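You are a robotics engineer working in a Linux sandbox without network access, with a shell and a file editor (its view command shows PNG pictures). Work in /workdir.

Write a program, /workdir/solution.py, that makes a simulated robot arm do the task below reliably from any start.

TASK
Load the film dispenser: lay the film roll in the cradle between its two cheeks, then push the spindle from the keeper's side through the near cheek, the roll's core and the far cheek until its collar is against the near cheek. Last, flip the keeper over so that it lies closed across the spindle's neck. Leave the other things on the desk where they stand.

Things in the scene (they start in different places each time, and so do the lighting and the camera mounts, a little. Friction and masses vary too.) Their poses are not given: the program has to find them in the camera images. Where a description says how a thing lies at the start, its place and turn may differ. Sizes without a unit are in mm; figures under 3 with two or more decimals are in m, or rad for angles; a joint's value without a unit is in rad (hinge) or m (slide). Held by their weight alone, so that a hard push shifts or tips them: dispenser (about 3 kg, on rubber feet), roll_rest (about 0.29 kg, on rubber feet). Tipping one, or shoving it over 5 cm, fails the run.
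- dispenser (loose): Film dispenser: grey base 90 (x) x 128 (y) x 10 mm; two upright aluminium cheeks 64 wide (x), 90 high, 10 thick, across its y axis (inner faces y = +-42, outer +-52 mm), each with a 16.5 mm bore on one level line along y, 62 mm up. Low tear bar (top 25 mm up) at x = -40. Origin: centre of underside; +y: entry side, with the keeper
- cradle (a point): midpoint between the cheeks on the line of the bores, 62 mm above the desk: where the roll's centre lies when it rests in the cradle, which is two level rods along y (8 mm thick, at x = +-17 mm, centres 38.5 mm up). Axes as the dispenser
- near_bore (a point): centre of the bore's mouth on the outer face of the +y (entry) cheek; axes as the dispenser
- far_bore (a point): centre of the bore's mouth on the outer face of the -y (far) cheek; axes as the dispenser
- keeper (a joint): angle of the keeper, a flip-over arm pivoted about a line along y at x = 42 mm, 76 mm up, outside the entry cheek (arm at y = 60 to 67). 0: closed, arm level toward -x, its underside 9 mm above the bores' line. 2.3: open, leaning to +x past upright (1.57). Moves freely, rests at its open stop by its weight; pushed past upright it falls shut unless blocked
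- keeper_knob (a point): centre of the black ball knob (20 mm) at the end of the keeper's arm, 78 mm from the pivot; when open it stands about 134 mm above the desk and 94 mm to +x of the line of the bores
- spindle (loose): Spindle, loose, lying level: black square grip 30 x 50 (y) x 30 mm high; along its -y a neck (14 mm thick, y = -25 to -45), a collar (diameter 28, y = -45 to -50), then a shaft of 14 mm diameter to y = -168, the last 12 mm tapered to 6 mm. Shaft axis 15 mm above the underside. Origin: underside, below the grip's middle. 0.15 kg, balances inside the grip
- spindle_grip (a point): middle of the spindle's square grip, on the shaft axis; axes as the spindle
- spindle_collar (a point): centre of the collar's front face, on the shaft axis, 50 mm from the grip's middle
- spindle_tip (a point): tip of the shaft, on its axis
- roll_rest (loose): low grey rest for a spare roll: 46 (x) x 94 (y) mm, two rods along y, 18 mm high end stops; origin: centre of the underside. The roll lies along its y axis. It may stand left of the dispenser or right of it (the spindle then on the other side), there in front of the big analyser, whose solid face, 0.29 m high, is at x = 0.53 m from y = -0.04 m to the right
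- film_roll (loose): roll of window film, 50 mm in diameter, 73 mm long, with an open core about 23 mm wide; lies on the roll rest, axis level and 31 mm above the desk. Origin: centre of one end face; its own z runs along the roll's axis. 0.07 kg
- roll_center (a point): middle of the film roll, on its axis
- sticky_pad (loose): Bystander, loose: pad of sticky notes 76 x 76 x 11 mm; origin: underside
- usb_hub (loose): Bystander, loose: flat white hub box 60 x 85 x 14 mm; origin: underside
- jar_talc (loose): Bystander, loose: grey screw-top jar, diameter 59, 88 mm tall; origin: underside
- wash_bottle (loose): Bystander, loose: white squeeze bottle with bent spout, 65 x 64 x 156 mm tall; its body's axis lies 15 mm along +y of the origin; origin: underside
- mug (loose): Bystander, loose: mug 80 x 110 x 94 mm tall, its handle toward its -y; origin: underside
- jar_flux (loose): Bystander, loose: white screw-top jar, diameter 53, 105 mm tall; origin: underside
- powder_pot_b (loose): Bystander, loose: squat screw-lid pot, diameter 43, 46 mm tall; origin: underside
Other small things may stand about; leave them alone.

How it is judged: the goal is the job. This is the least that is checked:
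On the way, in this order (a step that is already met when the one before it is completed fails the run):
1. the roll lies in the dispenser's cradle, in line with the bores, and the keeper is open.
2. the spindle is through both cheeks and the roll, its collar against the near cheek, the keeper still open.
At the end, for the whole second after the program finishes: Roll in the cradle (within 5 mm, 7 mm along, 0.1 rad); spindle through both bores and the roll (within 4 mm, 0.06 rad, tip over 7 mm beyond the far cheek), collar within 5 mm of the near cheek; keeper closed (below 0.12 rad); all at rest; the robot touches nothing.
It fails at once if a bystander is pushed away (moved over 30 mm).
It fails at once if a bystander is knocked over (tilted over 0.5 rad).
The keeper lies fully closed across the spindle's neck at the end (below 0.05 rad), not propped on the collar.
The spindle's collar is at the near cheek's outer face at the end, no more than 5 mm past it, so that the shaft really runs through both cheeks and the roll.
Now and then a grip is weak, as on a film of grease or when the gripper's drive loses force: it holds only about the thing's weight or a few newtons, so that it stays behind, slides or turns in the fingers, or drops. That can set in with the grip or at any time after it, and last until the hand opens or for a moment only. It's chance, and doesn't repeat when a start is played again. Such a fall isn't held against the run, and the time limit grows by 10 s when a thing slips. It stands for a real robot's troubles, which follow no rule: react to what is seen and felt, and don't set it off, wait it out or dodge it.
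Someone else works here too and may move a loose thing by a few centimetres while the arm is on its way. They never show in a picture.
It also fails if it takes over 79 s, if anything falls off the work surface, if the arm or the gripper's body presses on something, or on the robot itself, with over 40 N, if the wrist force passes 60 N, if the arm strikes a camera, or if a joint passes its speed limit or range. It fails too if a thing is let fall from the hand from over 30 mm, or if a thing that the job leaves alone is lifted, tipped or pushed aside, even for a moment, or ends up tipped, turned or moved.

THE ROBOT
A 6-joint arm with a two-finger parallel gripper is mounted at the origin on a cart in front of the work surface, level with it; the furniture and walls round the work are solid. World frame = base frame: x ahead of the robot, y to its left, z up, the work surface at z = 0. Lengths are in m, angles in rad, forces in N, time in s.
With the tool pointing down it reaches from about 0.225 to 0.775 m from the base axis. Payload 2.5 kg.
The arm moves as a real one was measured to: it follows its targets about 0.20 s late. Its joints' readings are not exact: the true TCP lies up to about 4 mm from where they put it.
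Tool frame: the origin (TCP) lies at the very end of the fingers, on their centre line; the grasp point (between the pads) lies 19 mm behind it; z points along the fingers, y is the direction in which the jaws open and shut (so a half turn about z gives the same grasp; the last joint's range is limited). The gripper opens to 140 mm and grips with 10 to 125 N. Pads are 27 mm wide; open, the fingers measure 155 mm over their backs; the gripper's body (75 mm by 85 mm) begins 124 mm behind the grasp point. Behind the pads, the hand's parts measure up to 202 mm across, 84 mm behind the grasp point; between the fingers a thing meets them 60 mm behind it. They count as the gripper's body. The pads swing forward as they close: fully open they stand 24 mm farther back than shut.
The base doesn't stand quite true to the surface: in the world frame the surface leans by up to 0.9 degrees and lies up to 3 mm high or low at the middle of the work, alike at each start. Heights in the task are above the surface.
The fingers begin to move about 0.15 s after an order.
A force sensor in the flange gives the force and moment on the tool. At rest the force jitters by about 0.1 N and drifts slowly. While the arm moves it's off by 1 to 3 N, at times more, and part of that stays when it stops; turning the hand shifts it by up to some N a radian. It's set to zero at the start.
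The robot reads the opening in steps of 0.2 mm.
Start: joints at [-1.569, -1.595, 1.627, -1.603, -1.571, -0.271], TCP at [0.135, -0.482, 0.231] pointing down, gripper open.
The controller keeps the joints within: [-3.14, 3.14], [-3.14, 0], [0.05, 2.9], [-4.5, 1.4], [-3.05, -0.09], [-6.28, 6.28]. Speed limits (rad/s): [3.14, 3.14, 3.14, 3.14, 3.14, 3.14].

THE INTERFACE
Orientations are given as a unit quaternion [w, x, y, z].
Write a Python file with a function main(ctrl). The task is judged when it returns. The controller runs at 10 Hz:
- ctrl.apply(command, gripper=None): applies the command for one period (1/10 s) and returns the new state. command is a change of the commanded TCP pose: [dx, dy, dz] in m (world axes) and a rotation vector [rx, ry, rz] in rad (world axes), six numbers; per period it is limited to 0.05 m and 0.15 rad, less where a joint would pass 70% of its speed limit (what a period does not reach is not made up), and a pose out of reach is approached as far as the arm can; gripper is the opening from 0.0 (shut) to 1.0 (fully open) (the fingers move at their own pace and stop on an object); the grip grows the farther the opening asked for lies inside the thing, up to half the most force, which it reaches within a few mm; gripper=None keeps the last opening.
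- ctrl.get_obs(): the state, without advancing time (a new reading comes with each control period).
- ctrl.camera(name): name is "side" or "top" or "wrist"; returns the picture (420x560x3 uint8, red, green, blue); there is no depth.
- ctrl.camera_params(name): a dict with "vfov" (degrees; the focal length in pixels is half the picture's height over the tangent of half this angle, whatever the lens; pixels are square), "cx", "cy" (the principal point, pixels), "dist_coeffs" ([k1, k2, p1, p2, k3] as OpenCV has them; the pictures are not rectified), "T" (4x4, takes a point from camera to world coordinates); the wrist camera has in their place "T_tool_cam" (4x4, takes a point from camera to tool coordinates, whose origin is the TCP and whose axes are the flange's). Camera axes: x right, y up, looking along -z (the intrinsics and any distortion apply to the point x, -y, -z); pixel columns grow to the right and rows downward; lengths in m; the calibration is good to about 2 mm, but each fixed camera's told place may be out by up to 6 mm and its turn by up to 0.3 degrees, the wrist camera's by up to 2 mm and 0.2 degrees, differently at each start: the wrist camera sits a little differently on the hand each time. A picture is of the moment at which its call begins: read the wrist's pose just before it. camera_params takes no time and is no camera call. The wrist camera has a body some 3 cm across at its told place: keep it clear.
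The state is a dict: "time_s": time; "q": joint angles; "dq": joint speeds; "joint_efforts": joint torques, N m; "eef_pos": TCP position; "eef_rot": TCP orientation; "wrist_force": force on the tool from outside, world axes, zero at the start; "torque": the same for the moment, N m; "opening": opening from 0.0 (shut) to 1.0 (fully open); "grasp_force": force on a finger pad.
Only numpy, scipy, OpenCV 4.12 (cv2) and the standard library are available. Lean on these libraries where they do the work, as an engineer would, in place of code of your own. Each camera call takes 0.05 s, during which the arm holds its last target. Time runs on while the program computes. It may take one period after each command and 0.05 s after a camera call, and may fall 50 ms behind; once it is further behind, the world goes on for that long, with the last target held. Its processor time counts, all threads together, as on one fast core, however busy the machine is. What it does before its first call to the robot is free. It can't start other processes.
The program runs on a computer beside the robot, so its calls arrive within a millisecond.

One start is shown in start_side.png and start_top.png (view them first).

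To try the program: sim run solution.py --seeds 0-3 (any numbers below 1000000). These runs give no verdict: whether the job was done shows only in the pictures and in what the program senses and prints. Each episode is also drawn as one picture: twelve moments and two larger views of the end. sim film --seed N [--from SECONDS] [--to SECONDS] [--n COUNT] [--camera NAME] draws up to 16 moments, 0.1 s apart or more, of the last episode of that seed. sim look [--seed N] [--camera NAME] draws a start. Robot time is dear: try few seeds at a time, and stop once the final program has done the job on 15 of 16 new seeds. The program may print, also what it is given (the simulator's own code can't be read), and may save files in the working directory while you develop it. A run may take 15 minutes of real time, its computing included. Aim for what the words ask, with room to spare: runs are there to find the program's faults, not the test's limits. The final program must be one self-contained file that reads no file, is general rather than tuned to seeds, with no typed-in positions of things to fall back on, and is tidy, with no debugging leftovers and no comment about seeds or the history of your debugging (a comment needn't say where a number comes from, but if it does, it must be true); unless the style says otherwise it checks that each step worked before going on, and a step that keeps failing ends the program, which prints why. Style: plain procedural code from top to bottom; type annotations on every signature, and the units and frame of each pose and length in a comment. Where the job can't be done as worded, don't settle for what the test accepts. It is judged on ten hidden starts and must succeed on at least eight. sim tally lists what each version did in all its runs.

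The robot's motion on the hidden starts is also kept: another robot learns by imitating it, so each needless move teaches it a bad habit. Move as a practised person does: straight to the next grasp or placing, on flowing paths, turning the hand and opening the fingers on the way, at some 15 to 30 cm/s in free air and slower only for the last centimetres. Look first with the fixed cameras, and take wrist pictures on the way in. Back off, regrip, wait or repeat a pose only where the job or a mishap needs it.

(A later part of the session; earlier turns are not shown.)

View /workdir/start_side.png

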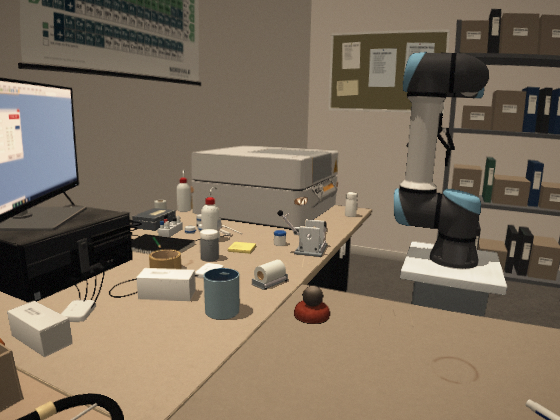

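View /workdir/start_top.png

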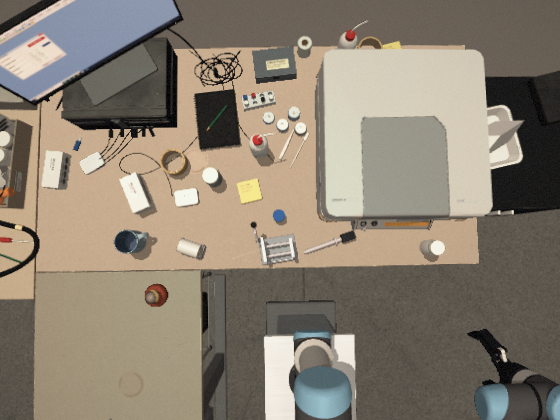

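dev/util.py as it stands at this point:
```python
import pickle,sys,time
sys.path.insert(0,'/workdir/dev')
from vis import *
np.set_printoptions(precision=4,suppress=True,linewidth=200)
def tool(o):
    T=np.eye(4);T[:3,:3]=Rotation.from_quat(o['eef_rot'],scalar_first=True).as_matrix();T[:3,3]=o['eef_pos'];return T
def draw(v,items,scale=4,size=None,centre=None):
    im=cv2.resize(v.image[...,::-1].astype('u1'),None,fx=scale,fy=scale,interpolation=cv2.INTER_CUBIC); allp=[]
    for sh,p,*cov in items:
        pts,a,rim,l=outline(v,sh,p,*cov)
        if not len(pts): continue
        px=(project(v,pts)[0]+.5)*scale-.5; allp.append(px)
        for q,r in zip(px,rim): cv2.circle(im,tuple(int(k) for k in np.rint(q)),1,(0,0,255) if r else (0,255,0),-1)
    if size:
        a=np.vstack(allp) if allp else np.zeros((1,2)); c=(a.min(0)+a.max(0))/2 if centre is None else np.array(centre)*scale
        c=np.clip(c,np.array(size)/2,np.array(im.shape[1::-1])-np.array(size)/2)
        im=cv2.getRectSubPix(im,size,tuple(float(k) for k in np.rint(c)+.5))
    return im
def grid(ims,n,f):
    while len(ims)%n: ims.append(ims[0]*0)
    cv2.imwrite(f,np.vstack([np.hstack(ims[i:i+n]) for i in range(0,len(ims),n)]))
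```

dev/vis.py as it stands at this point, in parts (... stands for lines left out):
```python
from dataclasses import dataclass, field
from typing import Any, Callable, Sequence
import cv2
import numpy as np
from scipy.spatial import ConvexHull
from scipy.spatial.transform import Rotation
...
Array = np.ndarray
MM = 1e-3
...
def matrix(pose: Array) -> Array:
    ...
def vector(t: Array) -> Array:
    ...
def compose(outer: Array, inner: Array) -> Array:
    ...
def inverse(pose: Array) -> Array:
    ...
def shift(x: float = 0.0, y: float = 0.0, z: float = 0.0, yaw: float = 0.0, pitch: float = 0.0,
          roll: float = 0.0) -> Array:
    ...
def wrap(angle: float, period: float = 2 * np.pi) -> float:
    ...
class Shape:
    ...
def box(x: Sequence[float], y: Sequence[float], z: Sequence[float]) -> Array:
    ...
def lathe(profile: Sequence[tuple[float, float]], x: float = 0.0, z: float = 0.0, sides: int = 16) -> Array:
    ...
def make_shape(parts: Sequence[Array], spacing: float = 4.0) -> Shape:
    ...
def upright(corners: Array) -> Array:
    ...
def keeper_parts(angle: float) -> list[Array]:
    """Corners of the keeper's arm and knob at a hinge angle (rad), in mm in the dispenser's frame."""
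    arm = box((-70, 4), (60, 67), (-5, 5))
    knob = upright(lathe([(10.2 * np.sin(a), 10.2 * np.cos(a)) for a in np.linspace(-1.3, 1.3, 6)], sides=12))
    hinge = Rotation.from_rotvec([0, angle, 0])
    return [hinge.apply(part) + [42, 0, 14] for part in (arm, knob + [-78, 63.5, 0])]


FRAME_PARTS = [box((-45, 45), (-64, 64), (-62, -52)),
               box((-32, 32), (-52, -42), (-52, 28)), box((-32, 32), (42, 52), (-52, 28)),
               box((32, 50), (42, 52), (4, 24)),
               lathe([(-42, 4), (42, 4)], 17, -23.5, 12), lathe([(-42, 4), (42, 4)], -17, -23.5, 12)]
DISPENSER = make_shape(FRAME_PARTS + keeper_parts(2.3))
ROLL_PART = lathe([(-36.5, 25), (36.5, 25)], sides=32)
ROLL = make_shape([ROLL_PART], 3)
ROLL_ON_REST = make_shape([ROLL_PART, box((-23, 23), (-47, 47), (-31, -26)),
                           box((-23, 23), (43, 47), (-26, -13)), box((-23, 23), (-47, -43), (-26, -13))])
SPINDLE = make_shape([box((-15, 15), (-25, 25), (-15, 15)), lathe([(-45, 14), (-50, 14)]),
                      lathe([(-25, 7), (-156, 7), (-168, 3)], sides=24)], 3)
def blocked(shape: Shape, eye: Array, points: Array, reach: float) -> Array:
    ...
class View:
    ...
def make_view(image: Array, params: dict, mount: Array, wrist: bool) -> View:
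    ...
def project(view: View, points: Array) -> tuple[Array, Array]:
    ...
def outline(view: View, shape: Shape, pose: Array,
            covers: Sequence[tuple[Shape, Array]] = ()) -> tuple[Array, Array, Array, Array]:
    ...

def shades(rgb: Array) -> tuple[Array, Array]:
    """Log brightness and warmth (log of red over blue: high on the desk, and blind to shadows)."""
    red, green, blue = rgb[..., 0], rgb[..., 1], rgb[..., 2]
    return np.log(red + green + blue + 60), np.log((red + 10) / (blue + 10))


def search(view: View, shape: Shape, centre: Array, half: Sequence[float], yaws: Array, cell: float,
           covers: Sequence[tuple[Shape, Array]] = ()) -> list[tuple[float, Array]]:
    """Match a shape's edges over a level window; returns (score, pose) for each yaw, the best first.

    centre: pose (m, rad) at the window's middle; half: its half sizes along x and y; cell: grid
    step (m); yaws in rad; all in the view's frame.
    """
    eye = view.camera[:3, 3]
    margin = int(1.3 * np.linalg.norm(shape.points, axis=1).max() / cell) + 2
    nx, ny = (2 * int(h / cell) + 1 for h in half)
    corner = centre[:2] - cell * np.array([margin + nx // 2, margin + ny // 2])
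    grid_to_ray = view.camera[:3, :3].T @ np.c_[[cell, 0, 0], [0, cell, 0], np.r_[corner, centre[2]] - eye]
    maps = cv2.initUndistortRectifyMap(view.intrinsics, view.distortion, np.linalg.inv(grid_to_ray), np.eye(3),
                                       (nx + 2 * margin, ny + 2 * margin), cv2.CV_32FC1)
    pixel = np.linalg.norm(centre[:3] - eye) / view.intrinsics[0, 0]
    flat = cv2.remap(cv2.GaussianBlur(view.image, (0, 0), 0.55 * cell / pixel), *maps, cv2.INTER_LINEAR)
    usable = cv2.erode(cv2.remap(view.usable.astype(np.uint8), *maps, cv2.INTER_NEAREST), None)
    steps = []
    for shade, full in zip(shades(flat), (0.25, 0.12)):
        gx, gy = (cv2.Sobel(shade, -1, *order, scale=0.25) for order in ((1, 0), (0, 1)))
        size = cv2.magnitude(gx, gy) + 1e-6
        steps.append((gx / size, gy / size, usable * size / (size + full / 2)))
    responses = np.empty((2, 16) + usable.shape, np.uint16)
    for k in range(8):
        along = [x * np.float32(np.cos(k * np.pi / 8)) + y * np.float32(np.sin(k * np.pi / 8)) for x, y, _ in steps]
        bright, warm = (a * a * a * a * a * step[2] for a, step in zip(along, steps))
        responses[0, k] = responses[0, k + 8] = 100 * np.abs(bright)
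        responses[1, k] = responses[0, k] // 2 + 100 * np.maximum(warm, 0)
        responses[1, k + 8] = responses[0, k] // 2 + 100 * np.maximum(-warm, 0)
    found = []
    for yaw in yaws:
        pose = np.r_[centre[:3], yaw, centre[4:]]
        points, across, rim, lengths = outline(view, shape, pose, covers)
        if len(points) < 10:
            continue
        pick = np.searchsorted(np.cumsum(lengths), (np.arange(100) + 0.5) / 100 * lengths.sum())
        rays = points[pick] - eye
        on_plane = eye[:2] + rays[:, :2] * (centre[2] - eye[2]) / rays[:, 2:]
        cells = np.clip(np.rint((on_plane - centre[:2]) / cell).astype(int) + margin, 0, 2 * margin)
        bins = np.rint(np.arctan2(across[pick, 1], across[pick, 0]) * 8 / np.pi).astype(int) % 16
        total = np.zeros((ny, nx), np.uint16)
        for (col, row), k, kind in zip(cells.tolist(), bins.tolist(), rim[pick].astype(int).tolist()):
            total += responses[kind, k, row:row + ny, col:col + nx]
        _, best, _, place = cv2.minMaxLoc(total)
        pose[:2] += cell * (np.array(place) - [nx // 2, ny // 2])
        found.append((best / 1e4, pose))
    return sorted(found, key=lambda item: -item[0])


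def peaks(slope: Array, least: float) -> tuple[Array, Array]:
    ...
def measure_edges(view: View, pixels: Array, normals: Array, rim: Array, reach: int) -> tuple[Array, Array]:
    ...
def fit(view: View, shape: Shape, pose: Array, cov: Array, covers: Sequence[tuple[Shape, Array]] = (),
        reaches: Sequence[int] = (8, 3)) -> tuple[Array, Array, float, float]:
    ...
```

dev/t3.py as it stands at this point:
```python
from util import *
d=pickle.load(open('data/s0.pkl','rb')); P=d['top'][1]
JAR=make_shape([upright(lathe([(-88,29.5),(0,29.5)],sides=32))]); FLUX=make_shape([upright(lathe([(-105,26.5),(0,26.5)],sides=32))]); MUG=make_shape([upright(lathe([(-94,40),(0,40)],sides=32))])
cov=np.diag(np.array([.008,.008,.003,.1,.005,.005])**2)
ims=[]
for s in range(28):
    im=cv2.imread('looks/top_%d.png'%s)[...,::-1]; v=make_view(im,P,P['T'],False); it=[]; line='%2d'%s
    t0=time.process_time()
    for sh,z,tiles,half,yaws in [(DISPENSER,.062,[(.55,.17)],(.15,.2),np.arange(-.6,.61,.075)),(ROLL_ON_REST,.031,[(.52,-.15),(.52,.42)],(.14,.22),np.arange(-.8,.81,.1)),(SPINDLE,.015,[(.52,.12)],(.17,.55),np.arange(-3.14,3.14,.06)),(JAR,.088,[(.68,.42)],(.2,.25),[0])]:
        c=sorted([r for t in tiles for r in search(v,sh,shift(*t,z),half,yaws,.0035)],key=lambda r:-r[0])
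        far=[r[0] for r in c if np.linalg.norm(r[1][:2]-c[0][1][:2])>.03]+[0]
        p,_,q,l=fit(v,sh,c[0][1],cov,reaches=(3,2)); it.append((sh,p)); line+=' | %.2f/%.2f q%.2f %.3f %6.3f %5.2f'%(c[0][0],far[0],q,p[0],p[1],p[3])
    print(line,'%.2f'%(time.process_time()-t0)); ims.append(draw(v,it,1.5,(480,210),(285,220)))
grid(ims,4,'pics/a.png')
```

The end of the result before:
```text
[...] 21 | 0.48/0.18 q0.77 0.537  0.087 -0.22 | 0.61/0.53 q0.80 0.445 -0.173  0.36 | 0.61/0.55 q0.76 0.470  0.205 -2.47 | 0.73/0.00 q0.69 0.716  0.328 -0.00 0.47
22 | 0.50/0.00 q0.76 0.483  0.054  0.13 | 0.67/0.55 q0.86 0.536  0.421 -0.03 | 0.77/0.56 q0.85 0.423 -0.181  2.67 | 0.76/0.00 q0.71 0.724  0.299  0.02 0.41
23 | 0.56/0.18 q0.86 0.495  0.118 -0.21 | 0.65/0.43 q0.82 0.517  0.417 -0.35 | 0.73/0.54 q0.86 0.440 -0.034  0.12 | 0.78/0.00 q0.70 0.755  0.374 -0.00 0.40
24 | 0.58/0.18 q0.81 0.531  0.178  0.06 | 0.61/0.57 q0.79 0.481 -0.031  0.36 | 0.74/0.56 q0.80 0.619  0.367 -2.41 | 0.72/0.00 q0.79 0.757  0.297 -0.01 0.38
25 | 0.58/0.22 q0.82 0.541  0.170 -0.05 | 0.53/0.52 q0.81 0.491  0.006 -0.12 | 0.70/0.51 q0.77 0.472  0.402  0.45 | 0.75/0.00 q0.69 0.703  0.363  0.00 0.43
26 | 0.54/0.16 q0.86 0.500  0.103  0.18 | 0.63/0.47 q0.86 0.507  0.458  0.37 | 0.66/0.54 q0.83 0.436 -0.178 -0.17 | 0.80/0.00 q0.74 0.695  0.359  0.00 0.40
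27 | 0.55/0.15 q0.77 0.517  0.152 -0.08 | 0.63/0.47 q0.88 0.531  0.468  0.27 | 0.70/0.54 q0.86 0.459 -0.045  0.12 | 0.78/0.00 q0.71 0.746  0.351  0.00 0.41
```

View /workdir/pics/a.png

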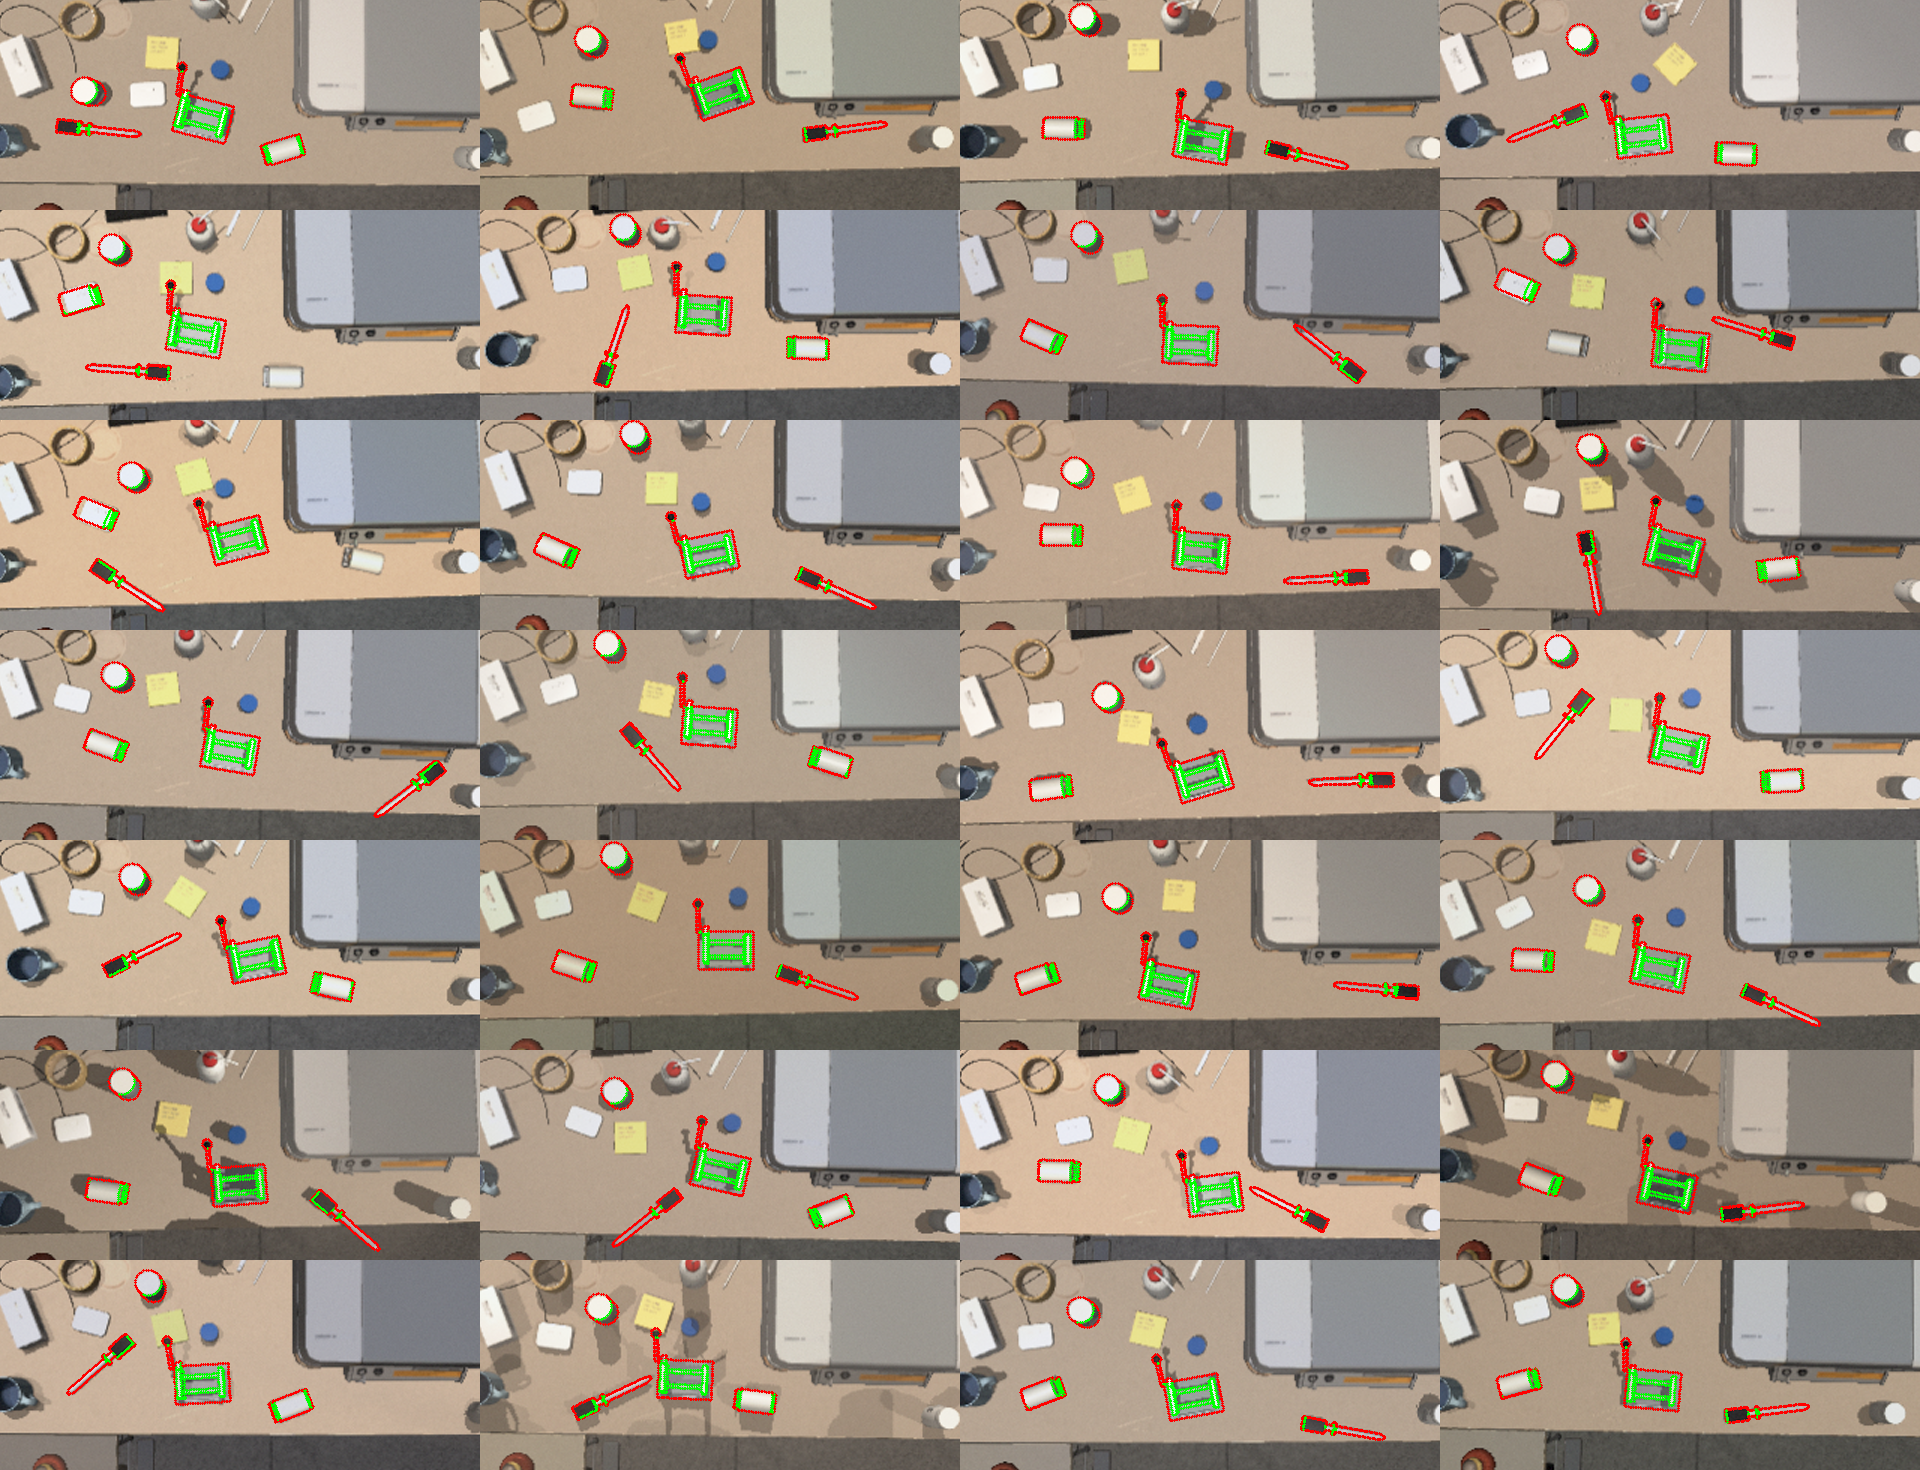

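```bash
cd /workdir; seq 28 79 | xargs -P 4 -I{} sh -c 'true'; for s in $(seq 28 75); do f=$(sim look --seed $s --camera top | awk '{print $2}'); mv $f looks/top_$s.png; done
python3 - <<'E'
s=open('dev/vis.py').read()
s=s.replace("box((-45, 45), (-64, 64), (-62, -52))","box((-45, 45), (-64, 64), (-59.5, -53.5))")
a=s.index("        _, best, _, place = cv2.minMaxLoc(total)"); b=s.index("def peaks")
s=s[:a]+'''        for _ in range(2):
            _, best, _, place = cv2.minMaxLoc(total)
            found.append((best, pose + shift(*cell * (np.array(place) - [nx // 2, ny // 2]))))
            cv2.circle(total, place, 4, 0, -1)
    distinct: list[Array] = []
    for _, pose in sorted(found, key=lambda item: -item[0]):
        if len(distinct) < count and all(np.linalg.norm(pose[:2] - other[:2]) > 3 * cell
                                         or abs(wrap(pose[3] - other[3])) > 0.3 for other in distinct):
            distinct.append(pose)
    return distinct


'''+s[b:]
s=s.replace('''yaws: Array, cell: float,
           covers: Sequence[tuple[Shape, Array]] = ()) -> list[tuple[float, Array]]:
    """Match a shape's edges over a level window; returns (score, pose) for each yaw, the best first.''','''yaws: Array, cell: float,
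           count: int, covers: Sequence[tuple[Shape, Array]] = ()) -> list[Array]:
    """Match a shape's edges over a level window; returns the `count` best distinct poses.''')
open('dev/vis.py','w').write(s)
E
cat > dev/t3.py <<'E'
from util import *
d=pickle.load(open('data/s0.pkl','rb')); P=d['top'][1]
JAR=make_shape([upright(lathe([(-88,29.5),(0,29.5)],sides=32))]); FLUX=make_shape([upright(lathe([(-105,26.5),(0,26.5)],sides=32))]); MUG=make_shape([upright(lathe([(-94,40),(0,40)],sides=32))])
cov=np.diag(np.array([.008,.008,.003,.1,.005,.005])**2)
ims=[]
for s in range(76):
    im=cv2.imread('looks/top_%d.png'%s)[...,::-1]; v=make_view(im,P,P['T'],False); it=[]; line='%2d'%s
    ys=np.linspace(-.4,.25,40); xs=np.arange(.33,.45,.001); G=np.array([[x,y,0] for y in ys for x in xs]); px=project(v,G)[0].astype('f4')
    w=shades(cv2.remap(v.image,px.reshape(40,-1,2),None,cv2.INTER_LINEAR))[0]; e=xs[3:-3][(w[:,6:]-w[:,:-6]).argmax(1)]
    from scipy.stats import theilslopes
    k=theilslopes(e,ys,method='joint')
    for sh,z,tiles,half,yaws in [(DISPENSER,.062,[(.55,.17)],(.15,.2),np.arange(-.6,.61,.075)),(ROLL_ON_REST,.031,[(.52,-.15),(.52,.42)],(.14,.22),np.arange(-.8,.81,.1)),(SPINDLE,.015,[(.55,.12)],(.17,.55),np.arange(-3.14,3.14,.06)),(JAR,.088,[(.68,.42)],(.2,.25),[0]),(MUG,.094,[(.5,.65)],(.15,.15),[0]),(FLUX,.105,[(.47,-.45)],(.1,.15),[0])]:
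        c=[fit(v,sh,r,cov,reaches=(3,2)) for t in tiles for r in search(v,sh,shift(*t,z),half,yaws,.0035,4)]; c.sort(key=lambda r:-r[2])
        far=[r[2] for r in c if np.linalg.norm(r[0][:2]-c[0][0][:2])>.02]+[0]
        p,_,q,l=c[0]; it.append((sh,p)); line+=' |%.2f/%.2f %.3f %6.3f'%(q,far[0],p[0]-(k[0]*p[1]+k[1]-.39),p[1])+(' %5.2f'%p[3] if len(yaws)>1 else '')
    D,Rl,S,J,M,F=[x[1] for x in it]
    j=compose(inverse(D),J); line+=' jar@disp %.0f %.0f'%(j[0]*1e3,j[1]*1e3)
    for nm,t in (('R',Rl),('S',S)):
        for nm2,o in (('J',J),('M',M),('F',F),('D',D)):
            j=compose(inverse(t),o)
            if np.hypot(*j[:2])<.14: line+=' %s%s(%.0f %.0f)'%(nm,nm2,j[0]*1e3,j[1]*1e3)
    print(line); ims.append(draw(v,[],1.2,(480,170),(275,220)))
    for sh,p in it:
        q=(project(v,outline(v,sh,p)[0])[0]*1.2-np.array([275*1.2-240,220*1.2-85])).astype(int)
        for a in q[::4]: cv2.circle(ims[-1],tuple(map(int,a)),0,(0,0,255))
grid(ims[28:],4,'pics/a.png')
E
OPENBLAS_NUM_THREADS=1 python3 dev/t3.py
```

View /workdir/pics/a.png

```text
 0 |0.75/0.00 0.544  0.175 -0.24 |0.81/0.57 0.471 -0.013  0.28 |0.86/0.63 0.523  0.490 -0.10 |0.77/0.42 0.603  0.439 |0.82/0.00 0.489  0.644 |0.73/0.35 0.453 -0.445 jar@disp -6 270 SJ(85 -43)
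 1 |0.84/0.00 0.575  0.085  0.34 |0.83/0.58 0.573  0.392 -0.10 |0.86/0.61 0.477 -0.135  0.13 |0.72/0.39 0.699  0.388 |0.78/0.00 0.463  0.631 |0.68/0.00 0.463 -0.404 jar@disp 213 246 RJ(127 9)
 2 |0.81/0.00 0.469  0.082 -0.16 |0.83/0.60 0.508  0.410 -0.02 |0.84/0.53 0.445 -0.094 -0.24 |0.68/0.45 0.758  0.356 |0.74/0.00 0.482  0.602 |0.74/0.00 0.440 -0.427 jar@disp 233 316
 3 |0.73/0.00 0.482  0.176  0.12 |0.81/0.60 0.439 -0.043 -0.05 |0.82/0.60 0.536  0.336 -2.77 |0.69/0.39 0.707  0.316 |0.77/0.00 0.499  0.572 |0.71/0.00 0.465 -0.432 jar@disp 238 112
 4 |0.75/0.00 0.547  0.192 -0.17 |0.79/0.57 0.442 -0.014 -0.03 |0.87/0.62 0.462  0.279  3.08 |0.82/0.49 0.747  0.379 |0.87/0.00 0.449  0.631 |0.78/0.39 0.473 -0.454 jar@disp 161 217 SD(-93 81)
 5 |0.76/0.00 0.568  0.127 -0.06 |0.76/0.58 0.485 -0.119 -0.04 |0.80/0.61 0.433  0.357  1.27 |0.74/0.40 0.765  0.309 |0.74/0.00 0.493  0.573 |0.69/0.00 0.444 -0.399 jar@disp 181 195
 6 |0.80/0.00 0.484  0.111 -0.04 |0.86/0.53 0.496  0.458 -0.40 |0.75/0.49 0.431 -0.267  2.47 |0.68/0.46 0.728  0.352 |0.77/0.00 0.488  0.626 |0.69/0.00 0.466 -0.433 jar@disp 238 252
 7 |0.70/0.38 0.469  0.079 -0.09 |0.85/0.56 0.491  0.352 -0.16 |0.87/0.58 0.489 -0.151  2.85 |0.81/0.62 0.708  0.368 |0.84/0.00 0.455  0.657 |0.73/0.40 0.428 -0.417 jar@disp 205 309
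 8 |0.79/0.00 0.537  0.095  0.25 |0.81/0.62 0.479 -0.202 -0.21 |0.75/0.58 0.474  0.409 -0.57 |0.75/0.51 0.687  0.335 |0.83/0.00 0.491  0.647 |0.71/0.00 0.470 -0.418 jar@disp 197 198
 9 |0.84/0.00 0.492  0.114  0.20 |0.87/0.56 0.496  0.474 -0.41 |0.76/0.53 0.439 -0.120 -0.42 |0.75/0.44 0.762  0.286 |0.76/0.00 0.504  0.611 |0.70/0.44 0.464 -0.441 jar@disp 301 113 RM(-46 130)
10 |0.74/0.00 0.493  0.085 -0.09 |0.82/0.55 0.542  0.416 -0.01 |0.81/0.60 0.423 -0.277 -3.09 |0.64/0.42 0.683  0.373 |0.80/0.00 0.494  0.631 |0.64/0.00 0.459 -0.400 jar@disp 155 303 SF(-33 126)
11 |0.89/0.00 0.528  0.102 -0.24 |0.79/0.55 0.489 -0.143  0.12 |0.82/0.47 0.547  0.307 -1.38 |0.75/0.43 0.762  0.293 |0.79/0.00 0.499  0.629 |0.75/0.40 0.441 -0.445 jar@disp 183 242
12 |0.70/0.00 0.524  0.112 -0.17 |0.85/0.54 0.530  0.405 -0.34 |0.76/0.62 0.487 -0.363 -2.50 |0.74/0.45 0.688  0.372 |0.72/0.00 0.482  0.640 |0.68/0.49 0.436 -0.447 jar@disp 125 286 SF(92 36)
13 |0.82/0.00 0.569  0.114 -0.07 |0.82/0.51 0.480 -0.172 -0.30 |0.83/0.46 0.551  0.294 -0.85 |0.74/0.40 0.757  0.346 |0.81/0.00 0.497  0.602 |0.74/0.00 0.436 -0.461 jar@disp 167 244
14 |0.85/0.00 0.487  0.082  0.30 |0.84/0.57 0.470  0.438  0.13 |0.82/0.61 0.468 -0.336 -3.11 |0.81/0.54 0.674  0.301 |0.83/0.00 0.486  0.621 |0.75/0.38 0.452 -0.437 jar@disp 237 156 SF(17 101)
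15 |0.79/0.46 0.534  0.090 -0.21 |0.79/0.58 0.458 -0.152  0.06 |0.74/0.48 0.645  0.323 -2.23 |0.79/0.43 0.760  0.365 |0.87/0.41 0.451  0.600 |0.80/0.00 0.441 -0.426 jar@disp 162 315 SJ(-104 65)
16 |0.80/0.33 0.522  0.051  0.20 |0.78/0.60 0.457 -0.129 -0.22 |0.84/0.44 0.507  0.380  0.47 |0.73/0.41 0.708  0.333 |0.79/0.00 0.510  0.571 |0.71/0.44 0.451 -0.440 jar@disp 236 241
17 |0.80/0.00 0.540  0.074 -0.00 |0.87/0.57 0.510  0.432 -0.31 |0.84/0.57 0.480 -0.073 -0.32 |0.74/0.36 0.757  0.330 |0.84/0.00 0.476  0.627 |0.74/0.29 0.439 -0.414 jar@disp 210 257
18 |0.79/0.00 0.471  0.162 -0.19 |0.87/0.55 0.488  0.472  0.33 |0.85/0.51 0.451 -0.395  3.05 |0.70/0.38 0.672  0.280 |0.74/0.00 0.495  0.622 |0.66/0.00 0.481 -0.534 jar@disp 173 154
19 |0.75/0.00 0.510  0.135 -0.19 |0.80/0.61 0.536  0.436 -0.05 |0.79/0.60 0.447 -0.084 -0.42 |0.68/0.49 0.694  0.299 |0.81/0.00 0.505  0.589 |0.67/0.00 0.489 -0.442 jar@disp 146 195
20 |0.85/0.00 0.475  0.090  0.08 |0.84/0.55 0.456  0.401 -0.14 |0.67/0.52 0.439 -0.108 -0.71 |0.69/0.55 0.704  0.357 |0.77/0.00 0.414  0.613 |0.64/0.00 0.432 -0.398 jar@disp 254 247
21 |0.77/0.37 0.544  0.087 -0.22 |0.80/0.51 0.456 -0.173  0.36 |0.77/0.53 0.474  0.205 -2.47 |0.69/0.61 0.718  0.328 |0.79/0.40 0.517  0.654 |0.69/0.39 0.439 -0.433 jar@disp 122 274 SD(20 134)
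22 |0.77/0.00 0.489  0.054  0.13 |0.86/0.58 0.539  0.421 -0.03 |0.85/0.61 0.431 -0.180  2.67 |0.71/0.43 0.727  0.299 |0.70/0.00 0.490  0.612 |0.70/0.36 0.439 -0.427 jar@disp 269 212
23 |0.86/0.00 0.474  0.118 -0.21 |0.82/0.53 0.491  0.417 -0.35 |0.86/0.52 0.422 -0.034  0.12 |0.70/0.41 0.729  0.374 |0.71/0.00 0.517  0.621 |0.69/0.00 0.456 -0.345 jar@disp 200 306
24 |0.81/0.00 0.510  0.178  0.06 |0.79/0.60 0.460 -0.031  0.36 |0.81/0.45 0.599  0.368 -2.40 |0.79/0.44 0.736  0.297 |0.83/0.00 0.484  0.617 |0.73/0.37 0.443 -0.477 jar@disp 233 105
25 |0.82/0.53 0.521  0.170 -0.05 |0.81/0.49 0.472  0.006 -0.12 |0.78/0.59 0.449  0.402  0.45 |0.69/0.35 0.680  0.363 |0.84/0.00 0.492  0.642 |0.65/0.34 0.442 -0.418 jar@disp 152 200
26 |0.86/0.00 0.497  0.103  0.18 |0.86/0.57 0.507  0.458  0.37 |0.83/0.48 0.430 -0.178 -0.17 |0.74/0.39 0.694  0.359 |0.80/0.00 0.516  0.618 |0.72/0.40 0.455 -0.455 jar@disp 238 216
27 |0.77/0.00 0.490  0.152 -0.08 |0.88/0.50 0.499  0.468  0.27 |0.86/0.62 0.435 -0.045  0.12 |0.71/0.42 0.716  0.351 |0.73/0.00 0.470  0.639 |0.66/0.00 0.447 -0.387 jar@disp 211 217
28 |0.89/0.00 0.556  0.169 -0.21 |0.78/0.57 0.463 -0.115  0.28 |0.83/0.51 0.528  0.323 -2.12 |0.81/0.33 0.715  0.387 |0.79/0.00 0.486  0.646 |0.76/0.41 0.445 -0.356 jar@disp 105 245
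29 |0.89/0.00 0.465  0.104 -0.09 |0.82/0.55 0.428 -0.106  0.37 |0.76/0.60 0.469  0.372 -0.70 |0.71/0.41 0.735  0.348 |0.82/0.00 0.470  0.646 |0.69/0.00 0.437 -0.474 jar@disp 246 267
30 |0.83/0.00 0.495  0.064  0.09 |0.79/0.53 0.449 -0.179  0.29 |0.81/0.47 0.588  0.391  0.12 |0.71/0.49 0.735  0.293 |0.77/0.00 0.485  0.644 |0.68/0.00 0.438 -0.416 jar@disp 263 206
31 |0.82/0.00 0.523  0.109  0.03 |0.81/0.60 0.463  0.452  0.18 |0.84/0.64 0.432 -0.342 -3.06 |0.73/0.34 0.734  0.333 |0.75/0.00 0.473  0.657 |0.69/0.00 0.455 -0.426 jar@disp 216 219 SF(-16 85)
32 |0.73/0.39 0.471  0.096 -0.05 |0.82/0.56 0.430 -0.155  0.08 |0.80/0.59 0.657  0.284 -2.05 |0.75/0.45 0.696  0.364 |0.83/0.00 0.507  0.616 |0.71/0.00 0.456 -0.437 jar@disp 209 279 SJ(-89 -3)
33 |0.81/0.00 0.548  0.082 -0.09 |0.75/0.58 0.483 -0.179 -0.28 |0.79/0.46 0.503  0.445  0.76 |0.78/0.49 0.681  0.277 |0.79/0.00 0.464  0.560 |0.73/0.00 0.447 -0.399 jar@disp 115 206 SM(50 110)
34 |0.77/0.34 0.472  0.069  0.17 |0.85/0.53 0.536  0.384  0.25 |0.83/0.55 0.483 -0.135  0.13 |0.73/0.55 0.756  0.358 |0.81/0.00 0.488  0.616 |0.68/0.00 0.461 -0.389 jar@disp 320 238
35 |0.75/0.00 0.561  0.081  0.32 |0.83/0.61 0.545  0.411  0.37 |0.73/0.47 0.440 -0.166 -0.46 |0.68/0.48 0.741  0.332 |0.82/0.40 0.501  0.599 |0.69/0.00 0.476 -0.421 jar@disp 249 182
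36 |0.79/0.00 0.475  0.096 -0.00 |0.83/0.59 0.505  0.432  0.13 |0.53/0.49 0.535 -0.248 -0.08 |0.70/0.42 0.739  0.315 |0.85/0.00 0.487  0.569 |0.73/0.43 0.491 -0.473 jar@disp 261 220 RM(-1 138)
37 |0.76/0.47 0.527  0.207  0.16 |0.75/0.62 0.433 -0.012 -0.22 |0.75/0.60 0.484  0.368 -1.78 |0.71/0.49 0.708  0.290 |0.77/0.00 0.504  0.742 |0.70/0.31 0.447 -0.405 jar@disp 192 53
38 |0.80/0.00 0.555  0.081  0.13 |0.87/0.55 0.529  0.448  0.18 |0.83/0.51 0.432 -0.398  2.72 |0.75/0.48 0.684  0.311 |0.89/0.00 0.499  0.620 |0.78/0.00 0.472 -0.477 jar@disp 158 211 SF(-69 56)
39 |0.80/0.00 0.452  0.146 -0.05 |0.84/0.53 0.478  0.449 -0.21 |0.62/0.53 0.466 -0.286 -1.46 |0.73/0.40 0.737  0.298 |0.72/0.00 0.472  0.573 |0.73/0.32 0.469 -0.427 jar@disp 275 165 RM(-33 119)
40 |0.80/0.43 0.516  0.083 -0.23 |0.81/0.58 0.532  0.392  0.08 |0.80/0.60 0.426 -0.325  2.57 |0.77/0.48 0.737  0.279 |0.90/0.00 0.482  0.603 |0.77/0.39 0.468 -0.433 jar@disp 174 242 SF(-91 70)
41 |0.80/0.00 0.591  0.083  0.24 |0.86/0.58 0.549  0.388 -0.13 |0.80/0.47 0.457 -0.338 -2.83 |0.72/0.40 0.722  0.345 |0.83/0.00 0.520  0.616 |0.71/0.37 0.479 -0.452 jar@disp 190 224 SF(14 116)
42 |0.84/0.56 0.514  0.127  0.14 |0.86/0.57 0.530  0.473  0.08 |0.80/0.60 0.491 -0.253 -2.61 |0.73/0.40 0.722  0.315 |0.81/0.00 0.499  0.642 |0.73/0.40 0.437 -0.436 jar@disp 237 156
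43 |0.75/0.38 0.493  0.089  0.28 |0.88/0.48 0.469  0.468 -0.15 |0.79/0.55 0.440 -0.184 -0.40 |0.73/0.46 0.728  0.358 |0.78/0.00 0.500  0.614 |0.69/0.00 0.454 -0.406 jar@disp 294 196
44 |0.86/0.00 0.517  0.046  0.35 |0.73/0.58 0.480 -0.129  0.36 |0.85/0.55 0.518  0.309 -3.14 |0.72/0.43 0.730  0.346 |0.69/0.00 0.473  0.633 |0.71/0.00 0.460 -0.472 jar@disp 298 211
45 |0.81/0.00 0.534  0.122  0.25 |0.80/0.52 0.462 -0.104  0.19 |0.86/0.59 0.550  0.270 -3.01 |0.69/0.49 0.746  0.317 |0.77/0.00 0.468  0.596 |0.66/0.39 0.422 -0.422 jar@disp 251 137
46 |0.83/0.00 0.555  0.058  0.14 |0.81/0.54 0.458 -0.109  0.24 |0.71/0.60 0.460  0.288 -2.42 |0.81/0.38 0.754  0.340 |0.84/0.00 0.473  0.623 |0.69/0.34 0.470 -0.441 jar@disp 232 251
47 |0.79/0.00 0.518  0.170 -0.15 |0.85/0.56 0.490  0.459  0.08 |0.85/0.62 0.494 -0.276 -2.75 |0.79/0.42 0.704  0.308 |0.86/0.00 0.479  0.629 |0.78/0.34 0.438 -0.461 jar@disp 160 164
48 |0.83/0.00 0.531  0.131  0.19 |0.81/0.52 0.465 -0.141  0.01 |0.82/0.58 0.516  0.317 -3.13 |0.69/0.45 0.731  0.374 |0.72/0.00 0.476  0.601 |0.65/0.41 0.455 -0.411 jar@disp 236 203
49 |0.86/0.00 0.493  0.080  0.25 |0.85/0.62 0.480  0.429  0.06 |0.70/0.49 0.480 -0.160 -1.02 |0.75/0.40 0.690  0.299 |0.85/0.00 0.499  0.603 |0.63/0.29 0.489 -0.421 jar@disp 251 162
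50 |0.86/0.00 0.554  0.133  0.32 |0.85/0.52 0.546  0.408 -0.13 |0.82/0.62 0.486 -0.205 -2.76 |0.69/0.35 0.741  0.338 |0.76/0.00 0.509  0.595 |0.73/0.00 0.469 -0.455 jar@disp 245 135
51 |0.87/0.00 0.547  0.106 -0.13 |0.77/0.50 0.442 -0.076 -0.29 |0.83/0.61 0.429  0.555  0.00 |0.79/0.46 0.701  0.334 |0.82/0.00 0.469  0.647 |0.68/0.41 0.443 -0.407 jar@disp 125 247 SM(42 92)
52 |0.88/0.00 0.515  0.121 -0.24 |0.85/0.59 0.445 -0.086 -0.30 |0.84/0.40 0.457  0.486 -0.27 |0.71/0.34 0.740  0.335 |0.74/0.00 0.487  0.641 |0.71/0.00 0.472 -0.438 jar@disp 165 262
53 |0.82/0.00 0.561  0.117 -0.06 |0.76/0.55 0.487 -0.116  0.15 |0.85/0.60 0.473  0.303 -2.60 |0.70/0.42 0.741  0.323 |0.79/0.00 0.463  0.628 |0.72/0.38 0.461 -0.428 jar@disp 169 217
54 |0.75/0.46 0.467  0.127 -0.09 |0.85/0.53 0.532  0.438  0.21 |0.71/0.50 0.470 -0.339 -2.49 |0.71/0.45 0.729  0.349 |0.82/0.00 0.518  0.636 |0.67/0.35 0.461 -0.426 jar@disp 240 245 SF(60 64)
55 |0.83/0.00 0.567  0.105 -0.10 |0.81/0.59 0.469 -0.176 -0.33 |0.80/0.55 0.542  0.356 -2.46 |0.76/0.43 0.714  0.385 |0.80/0.00 0.461  0.618 |0.70/0.43 0.443 -0.398 jar@disp 112 293
56 |0.89/0.00 0.493  0.134  0.21 |0.81/0.55 0.462  0.507  0.32 |0.85/0.59 0.429 -0.073 -0.05 |0.72/0.37 0.746  0.329 |0.71/0.00 0.492  0.646 |0.68/0.31 0.460 -0.377 jar@disp 282 139
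57 |0.81/0.43 0.483  0.031  0.12 |0.85/0.56 0.444 -0.205  0.15 |0.83/0.58 0.644  0.216 -2.28 |0.73/0.39 0.722  0.290 |0.80/0.00 0.508  0.632 |0.74/0.35 0.444 -0.440 jar@disp 268 229 SJ(-107 10)
58 |0.78/0.51 0.521  0.130 -0.14 |0.69/0.42 0.476 -0.131  0.33 |0.76/0.46 0.587  0.335 -2.19 |0.76/0.63 0.722  0.386 |0.81/0.00 0.506  0.645 |0.65/0.00 0.437 -0.401 jar@disp 164 282
59 |0.76/0.00 0.488  0.157 -0.02 |0.89/0.52 0.464  0.430 -0.28 |0.83/0.60 0.452 -0.149 -3.02 |0.71/0.61 0.670  0.343 |0.78/0.00 0.475  0.664 |0.64/0.31 0.482 -0.372 jar@disp 174 189
60 |0.85/0.47 0.567  0.078  0.07 |0.81/0.53 0.486 -0.139 -0.08 |0.73/0.49 0.517  0.458 -0.98 |0.74/0.58 0.729  0.284 |0.84/0.00 0.444  0.592 |0.74/0.35 0.443 -0.443 jar@disp 179 192
61 |0.81/0.00 0.517  0.084  0.20 |0.86/0.54 0.567  0.414  0.08 |0.86/0.58 0.438 -0.062  0.30 |0.80/0.44 0.818  0.176 |0.83/0.00 0.487  0.577 |0.77/0.40 0.437 -0.483 jar@disp 311 31
62 |0.85/0.00 0.501  0.089 -0.08 |0.86/0.49 0.526  0.395 -0.22 |0.87/0.63 0.491 -0.060 -0.40 |0.76/0.49 0.687  0.307 |0.82/0.00 0.484  0.613 |0.77/0.35 0.464 -0.460 jar@disp 169 231
63 |0.77/0.00 0.513  0.089  0.05 |0.83/0.57 0.490  0.363 -0.24 |0.86/0.52 0.474 -0.146  0.13 |0.68/0.55 0.677  0.351 |0.77/0.00 0.520  0.608 |0.63/0.34 0.483 -0.431 jar@disp 177 254
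64 |0.76/0.00 0.572  0.183 -0.06 |0.80/0.57 0.458 -0.060  0.15 |0.85/0.52 0.460  0.461  0.34 |0.73/0.34 0.681  0.324 |0.80/0.00 0.498  0.641 |0.73/0.42 0.437 -0.418 jar@disp 100 146
65 |0.82/0.00 0.465  0.173 -0.11 |0.87/0.58 0.513  0.488  0.36 |0.77/0.38 0.421 -0.130 -0.46 |0.72/0.50 0.717  0.371 |0.80/0.00 0.517  0.665 |0.62/0.00 0.422 -0.402 jar@disp 226 224
66 |0.84/0.00 0.472  0.117  0.13 |0.84/0.61 0.469  0.403 -0.27 |0.86/0.60 0.423 -0.178  2.86 |0.69/0.51 0.700  0.349 |0.74/0.00 0.489  0.629 |0.65/0.00 0.479 -0.418 jar@disp 254 201
67 |0.85/0.00 0.497  0.066 -0.08 |0.77/0.58 0.503  0.409  0.25 |0.84/0.61 0.476 -0.198  0.13 |0.69/0.42 0.750  0.316 |0.67/0.00 0.479  0.598 |0.68/0.35 0.480 -0.462 jar@disp 236 269
68 |0.86/0.00 0.499  0.149  0.10 |0.76/0.58 0.424 -0.136  0.34 |0.80/0.57 0.449  0.389  0.85 |0.68/0.42 0.733  0.352 |0.73/0.00 0.505  0.646 |0.68/0.35 0.445 -0.396 jar@disp 257 179
69 |0.84/0.56 0.467  0.108  0.20 |0.87/0.57 0.487  0.432  0.38 |0.82/0.61 0.456 -0.311 -2.99 |0.70/0.46 0.733  0.353 |0.79/0.00 0.502  0.600 |0.67/0.35 0.436 -0.405 jar@disp 306 188 SF(33 90)
70 |0.81/0.00 0.487  0.158  0.31 |0.82/0.57 0.501  0.454 -0.27 |0.81/0.60 0.420 -0.265  3.01 |0.74/0.41 0.692  0.354 |0.84/0.00 0.498  0.672 |0.68/0.00 0.460 -0.382 jar@disp 256 123 SF(-55 111)
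71 |0.79/0.00 0.527  0.072  0.12 |0.75/0.52 0.467 -0.138 -0.14 |0.81/0.40 0.531  0.353 -0.25 |0.58/0.41 0.741  0.317 |0.84/0.00 0.495  0.617 |0.56/0.34 0.465 -0.381 jar@disp 244 217
72 |0.79/0.49 0.533  0.105 -0.19 |0.82/0.53 0.500  0.481  0.14 |0.82/0.50 0.478 -0.168 -0.47 |0.76/0.64 0.684  0.324 |0.83/0.00 0.494  0.626 |0.65/0.00 0.433 -0.442 jar@disp 106 244
73 |0.83/0.00 0.533  0.200  0.33 |0.77/0.60 0.468 -0.048 -0.03 |0.85/0.62 0.429  0.354  2.87 |0.75/0.48 0.690  0.351 |0.78/0.00 0.513  0.623 |0.69/0.47 0.451 -0.354 jar@disp 197 93
74 |0.88/0.00 0.567  0.066  0.16 |0.83/0.57 0.541  0.370  0.09 |0.86/0.58 0.423 -0.097  0.13 |0.76/0.42 0.751  0.317 |0.83/0.00 0.475  0.591 |0.76/0.00 0.445 -0.463 jar@disp 221 218
75 |0.73/0.00 0.479  0.061  0.15 |0.87/0.57 0.524  0.439 -0.38 |0.85/0.61 0.475 -0.184  2.99 |0.71/0.59 0.704  0.368 |0.81/0.40 0.479  0.656 |0.66/0.39 0.440 -0.379 jar@disp 269 270
```

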